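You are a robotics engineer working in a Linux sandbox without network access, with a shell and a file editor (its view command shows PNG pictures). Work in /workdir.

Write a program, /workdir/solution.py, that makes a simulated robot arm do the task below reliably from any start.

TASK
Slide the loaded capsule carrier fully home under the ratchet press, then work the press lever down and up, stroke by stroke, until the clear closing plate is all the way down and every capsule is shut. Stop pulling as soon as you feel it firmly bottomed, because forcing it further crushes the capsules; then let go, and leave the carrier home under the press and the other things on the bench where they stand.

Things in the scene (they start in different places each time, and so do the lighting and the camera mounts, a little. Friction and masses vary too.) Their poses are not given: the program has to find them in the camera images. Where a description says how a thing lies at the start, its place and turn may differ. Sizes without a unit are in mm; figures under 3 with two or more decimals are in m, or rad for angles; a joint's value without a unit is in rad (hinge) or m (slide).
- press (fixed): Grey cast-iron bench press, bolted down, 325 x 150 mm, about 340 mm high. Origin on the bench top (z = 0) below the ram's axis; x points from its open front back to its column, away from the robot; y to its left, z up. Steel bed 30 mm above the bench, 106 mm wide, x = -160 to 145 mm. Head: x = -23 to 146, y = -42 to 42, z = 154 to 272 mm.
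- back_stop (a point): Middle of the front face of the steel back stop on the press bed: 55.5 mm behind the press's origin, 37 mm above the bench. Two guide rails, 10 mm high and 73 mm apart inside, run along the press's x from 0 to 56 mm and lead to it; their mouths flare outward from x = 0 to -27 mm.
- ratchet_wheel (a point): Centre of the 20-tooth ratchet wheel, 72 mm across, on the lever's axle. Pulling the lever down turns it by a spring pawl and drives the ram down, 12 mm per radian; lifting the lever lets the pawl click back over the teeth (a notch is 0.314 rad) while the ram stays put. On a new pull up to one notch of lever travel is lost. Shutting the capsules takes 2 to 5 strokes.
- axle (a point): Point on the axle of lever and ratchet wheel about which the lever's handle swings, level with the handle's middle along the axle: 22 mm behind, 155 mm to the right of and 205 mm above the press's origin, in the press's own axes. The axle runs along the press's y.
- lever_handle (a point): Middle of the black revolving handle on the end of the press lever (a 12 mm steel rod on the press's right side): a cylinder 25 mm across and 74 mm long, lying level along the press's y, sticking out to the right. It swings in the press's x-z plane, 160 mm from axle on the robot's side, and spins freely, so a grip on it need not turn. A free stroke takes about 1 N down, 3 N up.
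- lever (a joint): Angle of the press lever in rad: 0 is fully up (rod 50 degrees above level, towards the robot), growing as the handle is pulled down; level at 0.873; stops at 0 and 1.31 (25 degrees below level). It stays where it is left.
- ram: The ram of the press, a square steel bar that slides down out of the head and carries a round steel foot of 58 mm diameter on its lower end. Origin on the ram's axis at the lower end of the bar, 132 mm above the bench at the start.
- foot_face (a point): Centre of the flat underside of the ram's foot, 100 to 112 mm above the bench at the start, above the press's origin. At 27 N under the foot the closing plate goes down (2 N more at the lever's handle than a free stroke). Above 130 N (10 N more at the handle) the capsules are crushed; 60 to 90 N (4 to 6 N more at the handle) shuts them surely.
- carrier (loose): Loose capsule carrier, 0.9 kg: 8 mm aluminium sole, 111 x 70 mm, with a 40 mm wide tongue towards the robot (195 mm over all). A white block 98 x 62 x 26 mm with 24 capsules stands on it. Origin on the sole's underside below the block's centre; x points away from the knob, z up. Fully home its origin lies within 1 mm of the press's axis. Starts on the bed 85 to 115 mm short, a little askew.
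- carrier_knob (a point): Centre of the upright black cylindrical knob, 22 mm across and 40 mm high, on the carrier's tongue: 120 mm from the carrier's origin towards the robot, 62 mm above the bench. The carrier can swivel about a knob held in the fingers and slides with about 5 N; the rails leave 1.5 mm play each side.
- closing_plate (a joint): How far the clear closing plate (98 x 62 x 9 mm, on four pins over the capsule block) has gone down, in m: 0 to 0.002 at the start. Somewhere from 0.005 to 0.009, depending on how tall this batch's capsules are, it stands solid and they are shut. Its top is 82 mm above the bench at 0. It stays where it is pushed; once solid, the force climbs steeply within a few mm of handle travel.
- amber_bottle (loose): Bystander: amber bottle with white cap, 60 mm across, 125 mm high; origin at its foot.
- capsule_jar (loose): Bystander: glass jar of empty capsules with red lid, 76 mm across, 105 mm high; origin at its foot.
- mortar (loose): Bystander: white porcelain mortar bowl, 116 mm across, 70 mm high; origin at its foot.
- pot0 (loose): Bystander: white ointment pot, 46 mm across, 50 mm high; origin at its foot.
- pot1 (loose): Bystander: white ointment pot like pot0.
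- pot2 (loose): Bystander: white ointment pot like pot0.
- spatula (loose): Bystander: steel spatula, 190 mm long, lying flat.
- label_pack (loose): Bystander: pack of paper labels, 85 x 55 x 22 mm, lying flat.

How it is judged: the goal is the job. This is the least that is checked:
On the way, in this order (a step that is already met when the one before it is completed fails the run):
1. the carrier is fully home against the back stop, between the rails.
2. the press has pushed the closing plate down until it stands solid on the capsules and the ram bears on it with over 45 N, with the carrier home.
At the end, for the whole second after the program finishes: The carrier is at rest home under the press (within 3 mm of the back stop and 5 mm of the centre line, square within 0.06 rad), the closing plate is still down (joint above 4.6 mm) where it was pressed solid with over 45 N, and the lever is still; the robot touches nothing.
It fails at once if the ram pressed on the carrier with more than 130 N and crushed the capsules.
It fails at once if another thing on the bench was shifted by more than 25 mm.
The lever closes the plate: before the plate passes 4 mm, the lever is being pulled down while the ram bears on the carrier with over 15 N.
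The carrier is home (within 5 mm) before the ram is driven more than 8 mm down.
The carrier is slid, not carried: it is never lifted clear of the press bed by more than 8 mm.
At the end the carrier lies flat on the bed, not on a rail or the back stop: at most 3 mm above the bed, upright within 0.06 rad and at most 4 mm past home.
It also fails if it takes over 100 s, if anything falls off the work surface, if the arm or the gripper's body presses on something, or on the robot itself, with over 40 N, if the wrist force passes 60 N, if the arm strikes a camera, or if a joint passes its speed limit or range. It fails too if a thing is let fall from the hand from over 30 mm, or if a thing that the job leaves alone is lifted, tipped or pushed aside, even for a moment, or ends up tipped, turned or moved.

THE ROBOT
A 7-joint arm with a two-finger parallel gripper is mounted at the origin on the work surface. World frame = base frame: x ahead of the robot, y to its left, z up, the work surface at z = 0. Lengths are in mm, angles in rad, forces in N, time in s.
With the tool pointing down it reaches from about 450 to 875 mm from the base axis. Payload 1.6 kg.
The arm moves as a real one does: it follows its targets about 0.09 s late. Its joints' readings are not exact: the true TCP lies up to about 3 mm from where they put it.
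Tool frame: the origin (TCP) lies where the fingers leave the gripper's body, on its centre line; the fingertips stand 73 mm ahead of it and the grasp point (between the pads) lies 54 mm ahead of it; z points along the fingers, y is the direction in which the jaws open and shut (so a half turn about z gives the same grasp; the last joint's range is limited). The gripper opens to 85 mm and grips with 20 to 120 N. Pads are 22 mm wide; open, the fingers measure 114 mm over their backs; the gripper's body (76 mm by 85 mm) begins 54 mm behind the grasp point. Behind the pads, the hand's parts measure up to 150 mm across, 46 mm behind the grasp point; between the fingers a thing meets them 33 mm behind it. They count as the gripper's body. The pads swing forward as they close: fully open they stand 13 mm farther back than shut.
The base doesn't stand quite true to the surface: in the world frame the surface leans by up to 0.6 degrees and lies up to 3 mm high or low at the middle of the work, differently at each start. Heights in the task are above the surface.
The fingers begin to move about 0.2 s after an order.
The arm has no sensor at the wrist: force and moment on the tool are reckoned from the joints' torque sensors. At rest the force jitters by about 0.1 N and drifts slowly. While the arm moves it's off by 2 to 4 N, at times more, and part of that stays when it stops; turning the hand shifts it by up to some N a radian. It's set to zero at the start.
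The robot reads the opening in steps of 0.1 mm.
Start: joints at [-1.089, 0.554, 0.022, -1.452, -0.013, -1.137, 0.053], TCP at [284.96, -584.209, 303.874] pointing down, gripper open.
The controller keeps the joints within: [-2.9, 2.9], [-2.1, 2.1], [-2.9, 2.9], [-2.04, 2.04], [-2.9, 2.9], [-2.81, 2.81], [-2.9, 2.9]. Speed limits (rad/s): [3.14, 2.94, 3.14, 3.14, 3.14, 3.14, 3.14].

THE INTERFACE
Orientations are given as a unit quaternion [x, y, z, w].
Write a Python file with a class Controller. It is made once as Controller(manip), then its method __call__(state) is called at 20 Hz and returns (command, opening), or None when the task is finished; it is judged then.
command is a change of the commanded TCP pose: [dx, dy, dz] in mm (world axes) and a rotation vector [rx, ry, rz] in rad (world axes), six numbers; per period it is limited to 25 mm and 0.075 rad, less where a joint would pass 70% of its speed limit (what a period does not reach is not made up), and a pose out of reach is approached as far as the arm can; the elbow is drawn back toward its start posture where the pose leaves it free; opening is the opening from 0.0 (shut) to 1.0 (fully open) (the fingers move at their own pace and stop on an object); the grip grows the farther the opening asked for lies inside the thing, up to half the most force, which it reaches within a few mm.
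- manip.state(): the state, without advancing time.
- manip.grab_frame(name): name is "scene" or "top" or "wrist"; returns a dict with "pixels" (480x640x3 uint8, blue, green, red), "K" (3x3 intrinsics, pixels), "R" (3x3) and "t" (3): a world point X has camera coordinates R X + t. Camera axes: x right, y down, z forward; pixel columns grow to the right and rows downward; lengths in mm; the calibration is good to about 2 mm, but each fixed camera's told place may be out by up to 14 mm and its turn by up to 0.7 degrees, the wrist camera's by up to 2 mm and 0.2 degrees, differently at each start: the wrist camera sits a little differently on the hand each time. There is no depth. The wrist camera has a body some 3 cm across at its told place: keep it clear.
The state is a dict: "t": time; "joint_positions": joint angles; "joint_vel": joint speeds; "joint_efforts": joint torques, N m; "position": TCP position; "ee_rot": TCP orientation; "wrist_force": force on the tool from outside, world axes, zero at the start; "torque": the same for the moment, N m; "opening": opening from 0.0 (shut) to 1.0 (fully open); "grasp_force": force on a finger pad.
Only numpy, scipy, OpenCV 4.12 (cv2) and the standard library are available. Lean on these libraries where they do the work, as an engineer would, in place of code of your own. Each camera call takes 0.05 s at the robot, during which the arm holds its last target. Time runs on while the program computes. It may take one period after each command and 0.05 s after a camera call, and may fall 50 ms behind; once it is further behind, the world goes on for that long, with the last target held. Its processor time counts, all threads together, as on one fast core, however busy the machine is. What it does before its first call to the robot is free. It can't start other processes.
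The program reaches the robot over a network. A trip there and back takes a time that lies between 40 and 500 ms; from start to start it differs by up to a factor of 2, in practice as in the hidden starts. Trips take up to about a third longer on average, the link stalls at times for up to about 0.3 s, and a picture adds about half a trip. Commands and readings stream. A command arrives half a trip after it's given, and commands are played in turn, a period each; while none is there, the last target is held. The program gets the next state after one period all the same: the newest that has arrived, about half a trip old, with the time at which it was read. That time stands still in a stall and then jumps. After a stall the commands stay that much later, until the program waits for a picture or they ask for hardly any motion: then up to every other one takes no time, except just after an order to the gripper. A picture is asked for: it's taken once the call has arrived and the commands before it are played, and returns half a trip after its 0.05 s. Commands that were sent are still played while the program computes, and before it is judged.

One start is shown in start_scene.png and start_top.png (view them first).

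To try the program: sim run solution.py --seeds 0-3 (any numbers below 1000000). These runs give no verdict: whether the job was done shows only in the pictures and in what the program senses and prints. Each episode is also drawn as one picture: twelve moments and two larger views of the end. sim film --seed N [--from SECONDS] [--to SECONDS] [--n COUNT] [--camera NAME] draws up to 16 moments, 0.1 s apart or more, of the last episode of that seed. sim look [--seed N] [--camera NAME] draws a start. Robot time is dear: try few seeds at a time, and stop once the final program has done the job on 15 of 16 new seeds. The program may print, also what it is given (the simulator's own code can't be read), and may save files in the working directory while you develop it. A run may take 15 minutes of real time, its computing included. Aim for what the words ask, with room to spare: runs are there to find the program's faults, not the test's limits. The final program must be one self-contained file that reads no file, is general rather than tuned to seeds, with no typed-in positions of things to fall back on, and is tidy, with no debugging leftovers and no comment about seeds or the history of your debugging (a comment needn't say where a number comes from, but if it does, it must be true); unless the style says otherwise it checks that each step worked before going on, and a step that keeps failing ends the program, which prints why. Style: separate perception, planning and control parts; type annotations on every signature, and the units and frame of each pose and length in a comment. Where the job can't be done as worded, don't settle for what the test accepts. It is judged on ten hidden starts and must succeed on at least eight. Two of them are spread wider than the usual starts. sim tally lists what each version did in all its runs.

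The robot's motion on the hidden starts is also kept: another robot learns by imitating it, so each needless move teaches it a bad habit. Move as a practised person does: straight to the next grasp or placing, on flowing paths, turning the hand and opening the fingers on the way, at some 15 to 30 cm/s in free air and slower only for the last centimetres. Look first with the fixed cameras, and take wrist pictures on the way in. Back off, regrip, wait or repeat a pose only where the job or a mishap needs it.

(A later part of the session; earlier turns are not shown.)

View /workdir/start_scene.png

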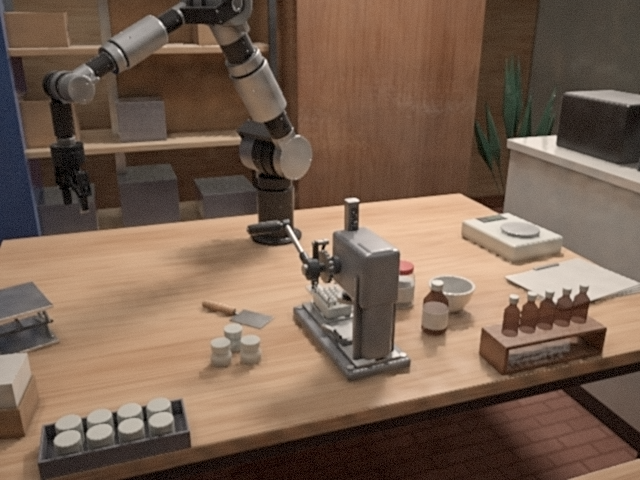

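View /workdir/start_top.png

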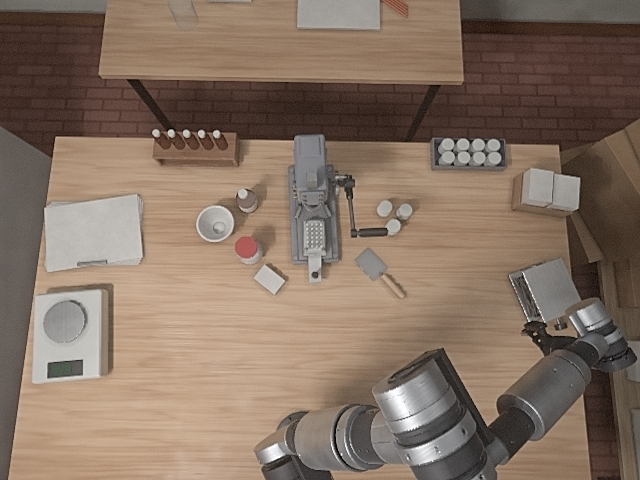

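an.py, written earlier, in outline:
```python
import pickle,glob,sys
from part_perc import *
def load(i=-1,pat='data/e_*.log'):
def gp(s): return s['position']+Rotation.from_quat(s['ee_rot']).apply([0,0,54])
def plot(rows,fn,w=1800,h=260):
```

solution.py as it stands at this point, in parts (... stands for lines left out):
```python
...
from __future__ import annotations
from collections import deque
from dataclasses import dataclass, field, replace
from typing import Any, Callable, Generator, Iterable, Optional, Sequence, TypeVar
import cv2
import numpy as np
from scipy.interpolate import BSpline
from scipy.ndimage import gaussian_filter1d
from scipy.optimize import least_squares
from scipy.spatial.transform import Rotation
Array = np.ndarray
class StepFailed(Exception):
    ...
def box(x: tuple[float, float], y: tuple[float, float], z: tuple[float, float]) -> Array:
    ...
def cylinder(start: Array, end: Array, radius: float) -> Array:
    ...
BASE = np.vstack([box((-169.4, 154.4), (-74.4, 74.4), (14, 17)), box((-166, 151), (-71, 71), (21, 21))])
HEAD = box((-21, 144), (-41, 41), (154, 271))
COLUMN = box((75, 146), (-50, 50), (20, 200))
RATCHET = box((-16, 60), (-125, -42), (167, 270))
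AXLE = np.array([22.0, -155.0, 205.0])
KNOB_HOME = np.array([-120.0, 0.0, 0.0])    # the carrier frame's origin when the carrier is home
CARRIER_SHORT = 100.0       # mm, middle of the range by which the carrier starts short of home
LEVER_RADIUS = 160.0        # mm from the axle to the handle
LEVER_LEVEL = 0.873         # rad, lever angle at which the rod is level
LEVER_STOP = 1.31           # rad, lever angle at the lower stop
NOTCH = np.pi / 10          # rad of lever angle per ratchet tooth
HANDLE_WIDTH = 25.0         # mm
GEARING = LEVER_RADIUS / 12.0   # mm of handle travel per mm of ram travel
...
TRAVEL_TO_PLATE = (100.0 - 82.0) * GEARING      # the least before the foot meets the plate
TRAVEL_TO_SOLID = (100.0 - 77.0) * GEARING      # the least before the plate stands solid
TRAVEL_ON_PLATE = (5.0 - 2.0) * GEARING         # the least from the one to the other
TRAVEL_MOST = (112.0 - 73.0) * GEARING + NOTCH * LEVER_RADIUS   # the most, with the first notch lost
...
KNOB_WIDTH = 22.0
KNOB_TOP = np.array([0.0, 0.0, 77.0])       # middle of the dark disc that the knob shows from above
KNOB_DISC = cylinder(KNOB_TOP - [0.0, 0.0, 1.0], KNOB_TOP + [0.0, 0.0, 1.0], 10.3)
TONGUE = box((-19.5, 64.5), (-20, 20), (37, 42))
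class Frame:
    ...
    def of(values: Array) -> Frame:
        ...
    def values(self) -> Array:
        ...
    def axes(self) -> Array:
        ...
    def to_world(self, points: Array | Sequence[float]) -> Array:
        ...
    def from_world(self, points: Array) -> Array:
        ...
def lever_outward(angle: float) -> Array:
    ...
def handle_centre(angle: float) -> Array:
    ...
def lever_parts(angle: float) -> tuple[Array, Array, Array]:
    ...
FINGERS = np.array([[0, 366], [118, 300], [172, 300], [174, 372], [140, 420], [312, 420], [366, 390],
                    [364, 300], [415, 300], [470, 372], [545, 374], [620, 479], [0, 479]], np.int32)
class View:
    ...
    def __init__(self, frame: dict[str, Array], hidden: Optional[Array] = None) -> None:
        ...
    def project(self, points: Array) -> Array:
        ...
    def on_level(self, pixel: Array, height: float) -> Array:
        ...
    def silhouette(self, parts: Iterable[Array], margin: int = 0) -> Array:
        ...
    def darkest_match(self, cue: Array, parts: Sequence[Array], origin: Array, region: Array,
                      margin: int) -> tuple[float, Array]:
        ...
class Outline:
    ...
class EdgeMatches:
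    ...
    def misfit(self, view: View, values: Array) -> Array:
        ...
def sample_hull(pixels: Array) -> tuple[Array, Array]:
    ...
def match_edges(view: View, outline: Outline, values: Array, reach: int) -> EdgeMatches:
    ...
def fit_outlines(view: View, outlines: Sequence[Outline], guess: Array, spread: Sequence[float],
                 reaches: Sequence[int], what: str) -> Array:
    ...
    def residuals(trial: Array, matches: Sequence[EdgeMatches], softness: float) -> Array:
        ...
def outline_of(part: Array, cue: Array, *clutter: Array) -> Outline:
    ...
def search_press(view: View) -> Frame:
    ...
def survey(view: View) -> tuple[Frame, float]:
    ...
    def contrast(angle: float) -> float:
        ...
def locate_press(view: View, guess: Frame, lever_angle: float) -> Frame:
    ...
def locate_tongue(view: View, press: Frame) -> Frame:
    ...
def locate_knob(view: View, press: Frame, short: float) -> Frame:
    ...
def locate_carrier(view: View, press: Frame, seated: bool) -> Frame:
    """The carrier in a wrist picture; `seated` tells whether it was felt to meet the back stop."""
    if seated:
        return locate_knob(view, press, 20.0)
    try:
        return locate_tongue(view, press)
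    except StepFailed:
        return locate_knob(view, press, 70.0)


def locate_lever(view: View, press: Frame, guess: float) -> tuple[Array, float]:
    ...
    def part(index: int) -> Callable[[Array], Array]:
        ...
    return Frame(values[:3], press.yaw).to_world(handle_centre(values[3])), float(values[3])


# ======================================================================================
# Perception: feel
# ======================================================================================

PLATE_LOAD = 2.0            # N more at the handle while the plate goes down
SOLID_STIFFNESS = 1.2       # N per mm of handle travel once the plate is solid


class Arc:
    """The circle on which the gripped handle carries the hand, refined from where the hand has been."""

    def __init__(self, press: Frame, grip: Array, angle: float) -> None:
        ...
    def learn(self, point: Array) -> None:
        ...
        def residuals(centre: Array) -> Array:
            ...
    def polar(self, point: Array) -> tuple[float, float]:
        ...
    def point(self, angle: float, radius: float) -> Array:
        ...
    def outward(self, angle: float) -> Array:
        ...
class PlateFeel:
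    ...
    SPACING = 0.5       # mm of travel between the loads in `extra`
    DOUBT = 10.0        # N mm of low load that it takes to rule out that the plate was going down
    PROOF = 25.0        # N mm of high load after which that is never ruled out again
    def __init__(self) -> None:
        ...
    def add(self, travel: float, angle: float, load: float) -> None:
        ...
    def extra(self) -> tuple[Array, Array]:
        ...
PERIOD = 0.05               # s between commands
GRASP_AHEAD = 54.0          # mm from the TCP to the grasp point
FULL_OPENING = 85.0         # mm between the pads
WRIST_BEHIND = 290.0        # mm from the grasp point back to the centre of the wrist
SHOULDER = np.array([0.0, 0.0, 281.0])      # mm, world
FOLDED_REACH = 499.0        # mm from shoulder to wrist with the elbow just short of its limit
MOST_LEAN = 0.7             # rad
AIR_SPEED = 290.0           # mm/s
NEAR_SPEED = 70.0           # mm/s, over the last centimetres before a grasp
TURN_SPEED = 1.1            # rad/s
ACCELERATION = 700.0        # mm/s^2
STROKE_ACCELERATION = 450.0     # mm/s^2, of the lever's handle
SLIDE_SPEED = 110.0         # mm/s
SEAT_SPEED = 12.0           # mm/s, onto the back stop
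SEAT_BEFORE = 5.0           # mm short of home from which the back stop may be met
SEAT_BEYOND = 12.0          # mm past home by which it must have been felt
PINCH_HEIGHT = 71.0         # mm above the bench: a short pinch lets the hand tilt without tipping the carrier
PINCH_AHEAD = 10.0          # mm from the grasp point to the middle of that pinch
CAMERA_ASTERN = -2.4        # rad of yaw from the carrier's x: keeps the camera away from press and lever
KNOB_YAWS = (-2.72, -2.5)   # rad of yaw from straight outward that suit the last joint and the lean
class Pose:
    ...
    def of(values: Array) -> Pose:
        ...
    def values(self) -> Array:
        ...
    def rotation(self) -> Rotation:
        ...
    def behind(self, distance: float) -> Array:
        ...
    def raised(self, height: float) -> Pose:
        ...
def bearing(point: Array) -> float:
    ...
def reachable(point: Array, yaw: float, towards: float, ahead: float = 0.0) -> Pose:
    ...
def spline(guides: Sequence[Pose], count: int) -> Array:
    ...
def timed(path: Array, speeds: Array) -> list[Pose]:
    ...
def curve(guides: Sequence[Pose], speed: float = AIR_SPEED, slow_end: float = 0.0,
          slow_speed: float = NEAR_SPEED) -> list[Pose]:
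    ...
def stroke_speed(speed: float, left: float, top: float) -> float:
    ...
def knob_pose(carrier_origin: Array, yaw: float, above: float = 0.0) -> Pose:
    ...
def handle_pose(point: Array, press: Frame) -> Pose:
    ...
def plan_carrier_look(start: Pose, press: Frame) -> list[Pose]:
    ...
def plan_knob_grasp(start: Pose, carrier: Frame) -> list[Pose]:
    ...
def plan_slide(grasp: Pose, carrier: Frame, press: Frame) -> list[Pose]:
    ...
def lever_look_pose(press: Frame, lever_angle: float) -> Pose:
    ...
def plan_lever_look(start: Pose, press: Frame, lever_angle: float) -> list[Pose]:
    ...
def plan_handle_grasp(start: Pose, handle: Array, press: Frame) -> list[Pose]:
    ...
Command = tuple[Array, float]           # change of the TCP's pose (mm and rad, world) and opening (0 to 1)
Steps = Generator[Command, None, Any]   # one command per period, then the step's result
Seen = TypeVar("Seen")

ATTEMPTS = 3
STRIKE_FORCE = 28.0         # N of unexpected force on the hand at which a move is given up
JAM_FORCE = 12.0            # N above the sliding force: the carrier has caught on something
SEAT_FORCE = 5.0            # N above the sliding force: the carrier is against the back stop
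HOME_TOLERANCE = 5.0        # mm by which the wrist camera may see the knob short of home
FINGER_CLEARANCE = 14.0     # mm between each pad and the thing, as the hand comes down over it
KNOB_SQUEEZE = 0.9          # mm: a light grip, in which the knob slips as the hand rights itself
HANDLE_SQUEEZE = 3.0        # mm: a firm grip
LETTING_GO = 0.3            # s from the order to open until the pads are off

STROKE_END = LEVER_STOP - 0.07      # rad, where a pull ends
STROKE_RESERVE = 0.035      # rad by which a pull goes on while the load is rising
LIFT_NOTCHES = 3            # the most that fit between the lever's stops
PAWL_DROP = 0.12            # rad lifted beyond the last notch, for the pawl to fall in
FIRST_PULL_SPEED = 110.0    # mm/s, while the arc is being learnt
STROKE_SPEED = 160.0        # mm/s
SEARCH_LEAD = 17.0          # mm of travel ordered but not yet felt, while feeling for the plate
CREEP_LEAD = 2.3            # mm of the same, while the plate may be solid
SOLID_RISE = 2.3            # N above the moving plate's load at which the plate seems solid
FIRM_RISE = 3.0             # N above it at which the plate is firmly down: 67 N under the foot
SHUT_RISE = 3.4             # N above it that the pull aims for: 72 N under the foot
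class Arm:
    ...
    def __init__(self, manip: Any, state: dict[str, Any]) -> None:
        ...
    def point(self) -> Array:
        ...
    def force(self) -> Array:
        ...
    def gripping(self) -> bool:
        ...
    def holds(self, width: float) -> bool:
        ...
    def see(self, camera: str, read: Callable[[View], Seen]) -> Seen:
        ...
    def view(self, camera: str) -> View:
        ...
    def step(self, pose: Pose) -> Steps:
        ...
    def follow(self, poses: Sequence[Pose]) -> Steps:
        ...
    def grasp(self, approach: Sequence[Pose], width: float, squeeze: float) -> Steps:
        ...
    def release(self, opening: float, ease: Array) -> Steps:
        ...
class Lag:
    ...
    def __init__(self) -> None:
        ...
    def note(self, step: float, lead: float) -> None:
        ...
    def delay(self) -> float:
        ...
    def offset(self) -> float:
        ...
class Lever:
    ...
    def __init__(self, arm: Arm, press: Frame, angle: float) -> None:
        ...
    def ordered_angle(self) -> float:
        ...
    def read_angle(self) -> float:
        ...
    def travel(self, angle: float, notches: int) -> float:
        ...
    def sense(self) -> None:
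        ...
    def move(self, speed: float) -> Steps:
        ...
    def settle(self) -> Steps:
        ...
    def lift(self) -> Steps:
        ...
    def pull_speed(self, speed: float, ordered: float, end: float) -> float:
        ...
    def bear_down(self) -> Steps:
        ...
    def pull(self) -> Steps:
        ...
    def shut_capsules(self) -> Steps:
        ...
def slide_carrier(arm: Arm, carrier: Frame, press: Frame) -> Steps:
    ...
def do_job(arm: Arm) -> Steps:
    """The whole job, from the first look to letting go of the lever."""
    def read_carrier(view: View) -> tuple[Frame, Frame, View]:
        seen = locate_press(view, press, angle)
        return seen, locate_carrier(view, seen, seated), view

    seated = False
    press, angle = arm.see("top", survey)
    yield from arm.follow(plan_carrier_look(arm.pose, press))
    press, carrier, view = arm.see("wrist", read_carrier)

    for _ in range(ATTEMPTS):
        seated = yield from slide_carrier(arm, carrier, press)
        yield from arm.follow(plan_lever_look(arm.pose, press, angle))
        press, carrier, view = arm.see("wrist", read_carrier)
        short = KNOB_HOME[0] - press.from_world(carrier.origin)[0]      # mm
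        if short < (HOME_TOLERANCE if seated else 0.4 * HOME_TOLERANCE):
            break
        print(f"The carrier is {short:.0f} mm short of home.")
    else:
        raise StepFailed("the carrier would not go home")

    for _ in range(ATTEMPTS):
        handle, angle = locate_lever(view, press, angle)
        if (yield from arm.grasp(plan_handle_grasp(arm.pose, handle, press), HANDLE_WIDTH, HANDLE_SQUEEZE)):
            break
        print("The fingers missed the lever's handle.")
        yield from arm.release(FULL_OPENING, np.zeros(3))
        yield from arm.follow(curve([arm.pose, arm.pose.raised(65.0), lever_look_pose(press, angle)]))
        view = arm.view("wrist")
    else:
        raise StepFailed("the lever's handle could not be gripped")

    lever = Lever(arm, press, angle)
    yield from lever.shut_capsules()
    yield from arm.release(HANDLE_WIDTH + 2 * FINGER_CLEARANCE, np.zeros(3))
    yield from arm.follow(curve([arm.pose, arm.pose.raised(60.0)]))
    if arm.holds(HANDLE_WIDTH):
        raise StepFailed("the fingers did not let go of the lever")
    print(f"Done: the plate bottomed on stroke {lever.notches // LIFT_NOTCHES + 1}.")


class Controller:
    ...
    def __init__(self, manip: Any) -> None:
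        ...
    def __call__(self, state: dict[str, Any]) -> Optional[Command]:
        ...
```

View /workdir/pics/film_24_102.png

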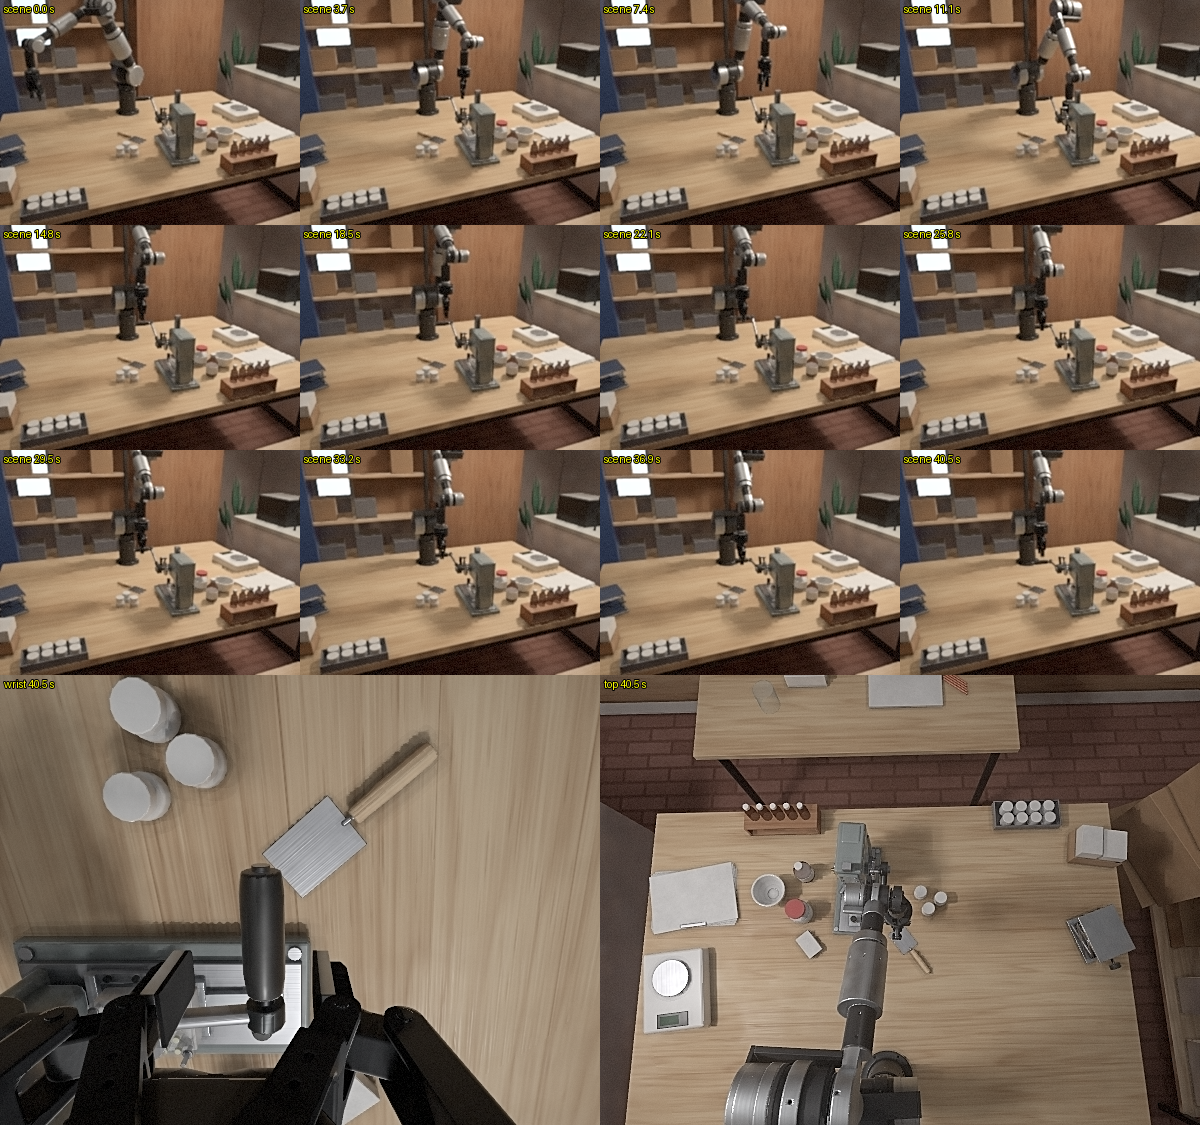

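```bash
cd /workdir && cat > kf.py <<'E'
from an import pickle,glob,np
from solution import *
np.set_printoptions(precision=1,suppress=True)
for fn in sorted(glob.glob('data/n_*.pkl')):
    D=pickle.load(open(fn,'rb'));fr=D['fr']
    P,q=survey(View(fr[0]))
    for f in fr[1:3]:
        if f['name']!='wrist':continue
        v=View(f,FINGERS)
        try:P=locate_press(v,P,q)
        except StepFailed as e: print(fn,e);continue
        o=[]
        for fun in(lambda:locate_tongue(v,P),lambda:locate_knob(v,P,130)):
            try:o.append(P.from_world(fun().origin)[:2])
            except StepFailed as e:o.append('fail')
        print(fn[7:20],*o)
E
python3 kf.py; python3 -m pyflakes solution.py; awk 'length>120' solution.py
```

```text
1799220930385 [-232.2    4.8] [-234.1    3.9]
1799220930385 fail [-123.0   -4.1]
1799220930396 [-210.7    1.4] [-210.9    1.0]
1799220930396 fail [-120.8   -1.3]
1799220931013 [-214.7   -0.6] [-216.0   -1.2]
1799220931013 fail [-122.0   -1.1]
1799221649382 [-230.3   11.6] [-231.6    9.7]
1799221649382 fail [-122.2   -0.2]
1799221650448 [-206.2    8.0] [-207.5    7.7]
1799221650448 fail [-120.9   -1.0]
1799221650539 [-214.6    2.7] [-215.5    2.4]
1799221650539 fail [-122.1   -1.3]
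1799221650739 [-222.4    3.0] [-223.4    2.7]
1799222228615 [-222.4    2.9] [-223.3    2.7]
1799222228615 fail [-121.2   -1.7]
1799222230465 [-204.5   -5.9] [-204.4   -6.6]
1799222230465 fail [-120.3   -1.9]
1799222231082 [-225.9    6.9] [-227.2    6.8]
1799222231082 fail [-122.5   -1.0]
1799222424266 [-214.6   -2.1] [-215.0   -2.4]
1799222424266 fail [-176.7   -3.2]
```

```bash
cd /workdir && python3 - <<'E'
s=open('solution.py').read()
def rep(a,b):
    global s
    assert s.count(a)==1,a
    s=s.replace(a,b)
rep("return locate_knob(view, press, 70.0)","return locate_knob(view, press, CARRIER_SHORT + 30.0)")
rep("HOME_TOLERANCE = 5.0        # mm by which the wrist camera may see the knob short of home\n",
    "HOME_IF_FELT = 5.0          # mm by which the knob may be seen short of home once the back stop was felt\nHOME_BY_SIGHT = 2.0         # mm of the same when it was not\n")
rep("HOME_TOLERANCE if seated else 0.4 * HOME_TOLERANCE","HOME_IF_FELT if seated else HOME_BY_SIGHT")
rep("# the most that fit between the lever's stops","# the most that fit between the lever's stops with the pawl's drop")
rep("PLATE_LOAD = 2.0            # N more at the handle while the plate goes down\n",
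    "PLATE_FORCE = 27.0          # N under the foot while the plate goes down\nPLATE_LOAD = 2.0            # N more at the handle meanwhile\n")
rep('''            break
        print(f"The carrier is {short:.0f} mm short of home.")
''','''            print(f"The carrier is home: its knob is seen {abs(short):.1f} mm from its place.")
            break
        print(f"The carrier is {short:.0f} mm short of home.")
''')
rep('''    print(f"Done: the plate bottomed on stroke {lever.notches // LIFT_NOTCHES + 1}.")
''','''    print(f"Done: the plate bottomed on stroke {lever.notches // LIFT_NOTCHES + 1}, "
          f"with about {PLATE_FORCE + GEARING * lever.feel.rise:.0f} N under the foot.")
''')
rep('''    if arm.holds(HANDLE_WIDTH):
        raise StepFailed("the fingers did not let go''','''    if arm.gripping:
        raise StepFailed("the fingers did not let go''')
open('solution.py','w').write(s)
E
python3 - <<'E'
import ast,re
s=open('/workdir/solution.py').read();t=ast.parse(s)
for n in ast.walk(t):
    if isinstance(n,ast.FunctionDef):
        if n.returns is None or any(a.annotation is None and a.arg!='self' for a in n.args.args): print('untyped',n.name)
names=[x.id for n in t.body if isinstance(n,ast.Assign) for x in n.targets if isinstance(x,ast.Name)]+[n.name for n in ast.walk(t) if isinstance(n,(ast.FunctionDef,ast.ClassDef))]+[a.asname or a.name for n in t.body if isinstance(n,(ast.Import,ast.ImportFrom)) for a in n.names]
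print([n for n in names if len(re.findall(r'\b'+n+r'\b',s))<2])
E
grep -n -i 'seed\|debug\|todo' solution.py; sed -n 445,625p solution.py
```

```text
['Controller', '__call__', 'annotations']

PERIOD = 0.05               # s between commands
GRASP_AHEAD = 54.0          # mm from the TCP to the grasp point
FULL_OPENING = 85.0         # mm between the pads
WRIST_BEHIND = 290.0        # mm from the grasp point back to the centre of the wrist
SHOULDER = np.array([0.0, 0.0, 281.0])      # mm, world
FOLDED_REACH = 499.0        # mm from shoulder to wrist with the elbow just short of its limit
MOST_LEAN = 0.7             # rad

AIR_SPEED = 290.0           # mm/s
NEAR_SPEED = 70.0           # mm/s, over the last centimetres before a grasp
TURN_SPEED = 1.1            # rad/s
ACCELERATION = 700.0        # mm/s^2
STROKE_ACCELERATION = 450.0     # mm/s^2, of the lever's handle
SLIDE_SPEED = 110.0         # mm/s
SEAT_SPEED = 12.0           # mm/s, onto the back stop
SEAT_BEFORE = 5.0           # mm short of home from which the back stop may be met
SEAT_BEYOND = 12.0          # mm past home by which it must have been felt

PINCH_HEIGHT = 71.0         # mm above the bench: a short pinch lets the hand tilt without tipping the carrier
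PINCH_AHEAD = 10.0          # mm from the grasp point to the middle of that pinch
CAMERA_ASTERN = -2.4        # rad of yaw from the carrier's x: keeps the camera away from press and lever
KNOB_YAWS = (-2.72, -2.5)   # rad of yaw from straight outward that suit the last joint and the lean


@dataclass(frozen=True)
class Pose:
    """A pose of the hand, which points down but for its lean."""
    point: Array    # mm, world: the grasp point
    yaw: float      # rad, world: heading of the tool's x, the side on which the camera sits
    lean: Array = field(default_factory=lambda: np.zeros(2))    # rad, world x and y of a rotation vector

    @staticmethod
    def of(values: Array) -> Pose:
        """The pose given by point (mm, world), yaw and lean (rad)."""
        return Pose(values[:3], float(values[3]), values[4:6])

    @property
    def values(self) -> Array:
        """Point (mm, world), yaw and lean (rad)."""
        return np.r_[self.point, self.yaw, self.lean]

    @property
    def rotation(self) -> Rotation:
        """Tool frame to world."""
        return Rotation.from_rotvec(np.r_[self.lean, 0.0]) * Rotation.from_euler("xz", [np.pi, self.yaw])

    def behind(self, distance: float) -> Array:
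        """The point (mm, world) on the hand's axis at a distance (mm) behind the grasp point."""
        return self.point - self.rotation.apply([0.0, 0.0, distance])

    def raised(self, height: float) -> Pose:
        """The same pose higher by a height (mm, world z)."""
        return replace(self, point=self.point + [0.0, 0.0, height])


def bearing(point: Array) -> float:
    """Heading (rad, world) of a point (mm, world) from the robot's base."""
    return float(np.arctan2(point[1], point[0]))


def reachable(point: Array, yaw: float, towards: float, ahead: float = 0.0) -> Pose:
    """The pose at a yaw (rad) that has a point (mm, world) `ahead` mm in front of its grasp point.

    Close to the base the elbow can't fold enough, so the wrist leans out along the heading
    `towards` (rad, world) as far as it must.
    """
    offset, length = point - SHOULDER, WRIST_BEHIND + ahead     # mm
    out, up = offset[0] * np.cos(towards) + offset[1] * np.sin(towards), offset[2]
    # Law of cosines in the triangle of shoulder, point and wrist.
    sine = (FOLDED_REACH ** 2 - offset @ offset - length ** 2) / (2 * length * np.hypot(out, up))
    angle = max(0.0, np.arcsin(np.clip(sine, -1.0, 1.0)) - np.arctan2(up, out))
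    if angle > MOST_LEAN:
        raise StepFailed("the press stands too close to the robot's base")
    pose = Pose(point, yaw, angle * np.array([-np.sin(towards), np.cos(towards)]))
    return replace(pose, point=pose.behind(ahead))


def spline(guides: Sequence[Pose], count: int) -> Array:
    """Pose values along a flowing path from the first pose to the last that rounds off the poses between."""
    degree = min(2, len(guides) - 1)
    knots = np.r_[[0.0] * degree, np.linspace(0.0, 1.0, len(guides) - degree + 1), [1.0] * degree]
    return BSpline(knots, [guide.values for guide in guides], degree)(np.linspace(0.0, 1.0, count))


def timed(path: Array, speeds: Array) -> list[Pose]:
    """One pose per period along a dense path of pose values, from rest to rest.

    `speeds` (mm/s) caps the speed at each sample; turning counts as travel at the ratio of the top speeds.
    """
    change = np.diff(path, axis=0)
    steps = np.maximum(np.linalg.norm(change[:, :3], axis=1),
                       np.linalg.norm(change[:, 3:], axis=1) * AIR_SPEED / TURN_SPEED) + 1e-6     # mm
    covered = np.r_[0.0, np.cumsum(steps)]
    caps = np.r_[0.0, speeds[1:-1], 0.0]
    speed = np.sqrt(np.min(caps ** 2 + 2 * ACCELERATION * np.abs(covered[:, None] - covered), axis=1))
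    times = np.r_[0.0, np.cumsum(2 * steps / (speed[1:] + speed[:-1]))]
    ticks = np.linspace(0.0, times[-1], int(np.ceil(times[-1] / PERIOD)) + 1)[1:]
    return [Pose.of(row) for row in np.column_stack([np.interp(ticks, times, v) for v in path.T])]


def curve(guides: Sequence[Pose], speed: float = AIR_SPEED, slow_end: float = 0.0,
          slow_speed: float = NEAR_SPEED) -> list[Pose]:
    """One pose per period along the guides' spline, at `speed`, the last `slow_end` mm at `slow_speed` (mm/s)."""
    path = spline(guides, 200)
    near = np.linalg.norm(path[:, :3] - path[-1, :3], axis=1) < slow_end
    return timed(path, np.where(near, slow_speed, speed))


def stroke_speed(speed: float, left: float, top: float) -> float:
    """The handle's next speed (mm/s) after `speed`, tending to `top`, so as to stop within `left` mm."""
    change, left = STROKE_ACCELERATION * PERIOD, max(left, 0.0)
    braking = np.sqrt(2 * STROKE_ACCELERATION * left + change ** 2 / 4) - change / 2
    return float(min(np.clip(top, speed - change, speed + change), braking, left / PERIOD))


def knob_pose(carrier_origin: Array, yaw: float, above: float = 0.0) -> Pose:
    """The pinch at a yaw (rad) on the carrier (mm, world), or `above` mm over it; leans about the jaws' axis."""
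    return reachable(carrier_origin + [0.0, 0.0, PINCH_HEIGHT + above], yaw, yaw + np.pi, PINCH_AHEAD)


def handle_pose(point: Array, press: Frame) -> Pose:
    """The grip on the handle at a point (mm, world), with a lean that serves the whole stroke."""
    yaw = press.yaw - np.pi / 2
    stroke = [reachable(press.to_world(handle_centre(angle)), yaw, press.yaw)
              for angle in np.linspace(LEVER_LEVEL, LEVER_STOP, 3)]
    return Pose(point, yaw, max((pose.lean for pose in stroke), key=np.linalg.norm))


def plan_carrier_look(start: Pose, press: Frame) -> list[Pose]:
    """Round the front of the lever to above the knob, with the carrier and the press's base in view."""
    above, beside = press.to_world([-235.0, -25.0, 270.0]), press.to_world([-280.0, -200.0, 300.0])  # mm, world
    yaw = bearing(above) - 2.1
    route = map(Pose.of, spline([start, Pose(beside, (start.yaw + 3 * yaw) / 4), Pose(above, yaw)], 12)[1:])
    return curve([start, *(reachable(pose.point, pose.yaw, bearing(pose.point)) for pose in route)])


def plan_knob_grasp(start: Pose, carrier: Frame) -> list[Pose]:
    """Over the knob and down onto it."""
    yaw = float(np.clip(carrier.yaw + CAMERA_ASTERN, *np.add(bearing(carrier.origin), KNOB_YAWS)))
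    grasp = knob_pose(carrier.origin, yaw)
    over = knob_pose(carrier.origin, (start.yaw + yaw) / 2, start.point[2] - grasp.point[2] - 55.0)
    return curve([start, over, grasp.raised(50.0), grasp], slow_end=20.0)


def plan_slide(grasp: Pose, carrier: Frame, press: Frame) -> list[Pose]:
    """Square the carrier up before the rails and slide it on to just past home, righting the hand."""
    first, last = press.from_world(carrier.origin)[0], KNOB_HOME[0] + SEAT_BEYOND     # mm, press x
    yaw = grasp.yaw + press.yaw - carrier.yaw
    guides = [knob_pose(press.to_world([x, 0.0, 0.0]), yaw) for x in np.linspace(first, last, 8)[1:]]
    return curve([grasp, *guides], SLIDE_SPEED, SEAT_BEFORE + SEAT_BEYOND, SEAT_SPEED)


def lever_look_pose(press: Frame, lever_angle: float) -> Pose:
    """Above the lever (at an angle in rad), with its handle, the press's base and the knob in view."""
    point = press.to_world([-150.0, -65.0, max(handle_centre(lever_angle)[2], 250.0) + 60.0])     # mm, world
    return reachable(point, press.yaw - 2.15, bearing(point))


def plan_lever_look(start: Pose, press: Frame, lever_angle: float) -> list[Pose]:
    """Up off the knob, clear of the lever (at an angle in rad), and towards its handle."""
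    look = lever_look_pose(press, lever_angle)
    height = press.from_world(look.point)[2] - 25.0     # mm, press z
    off = replace(start, point=start.point + press.axes @ [-12.0, 12.0, 70.0])
    rise = replace(look, point=press.to_world([-145.0, 5.0, height]), yaw=(start.yaw + look.yaw) / 2)
    return curve([start, off, rise, look])


def plan_handle_grasp(start: Pose, handle: Array, press: Frame) -> list[Pose]:
    """Over the rod and down onto the handle's middle (mm, world)."""
    grasp = handle_pose(handle, press)
    return curve([start, grasp.raised(65.0), grasp], slow_end=15.0)


# ======================================================================================
# Control
# ======================================================================================

Command = tuple[Array, float]           # change of the TCP's pose (mm and rad, world) and opening (0 to 1)
Steps = Generator[Command, None, Any]   # one command per period, then the step's result
Seen = TypeVar("Seen")
```

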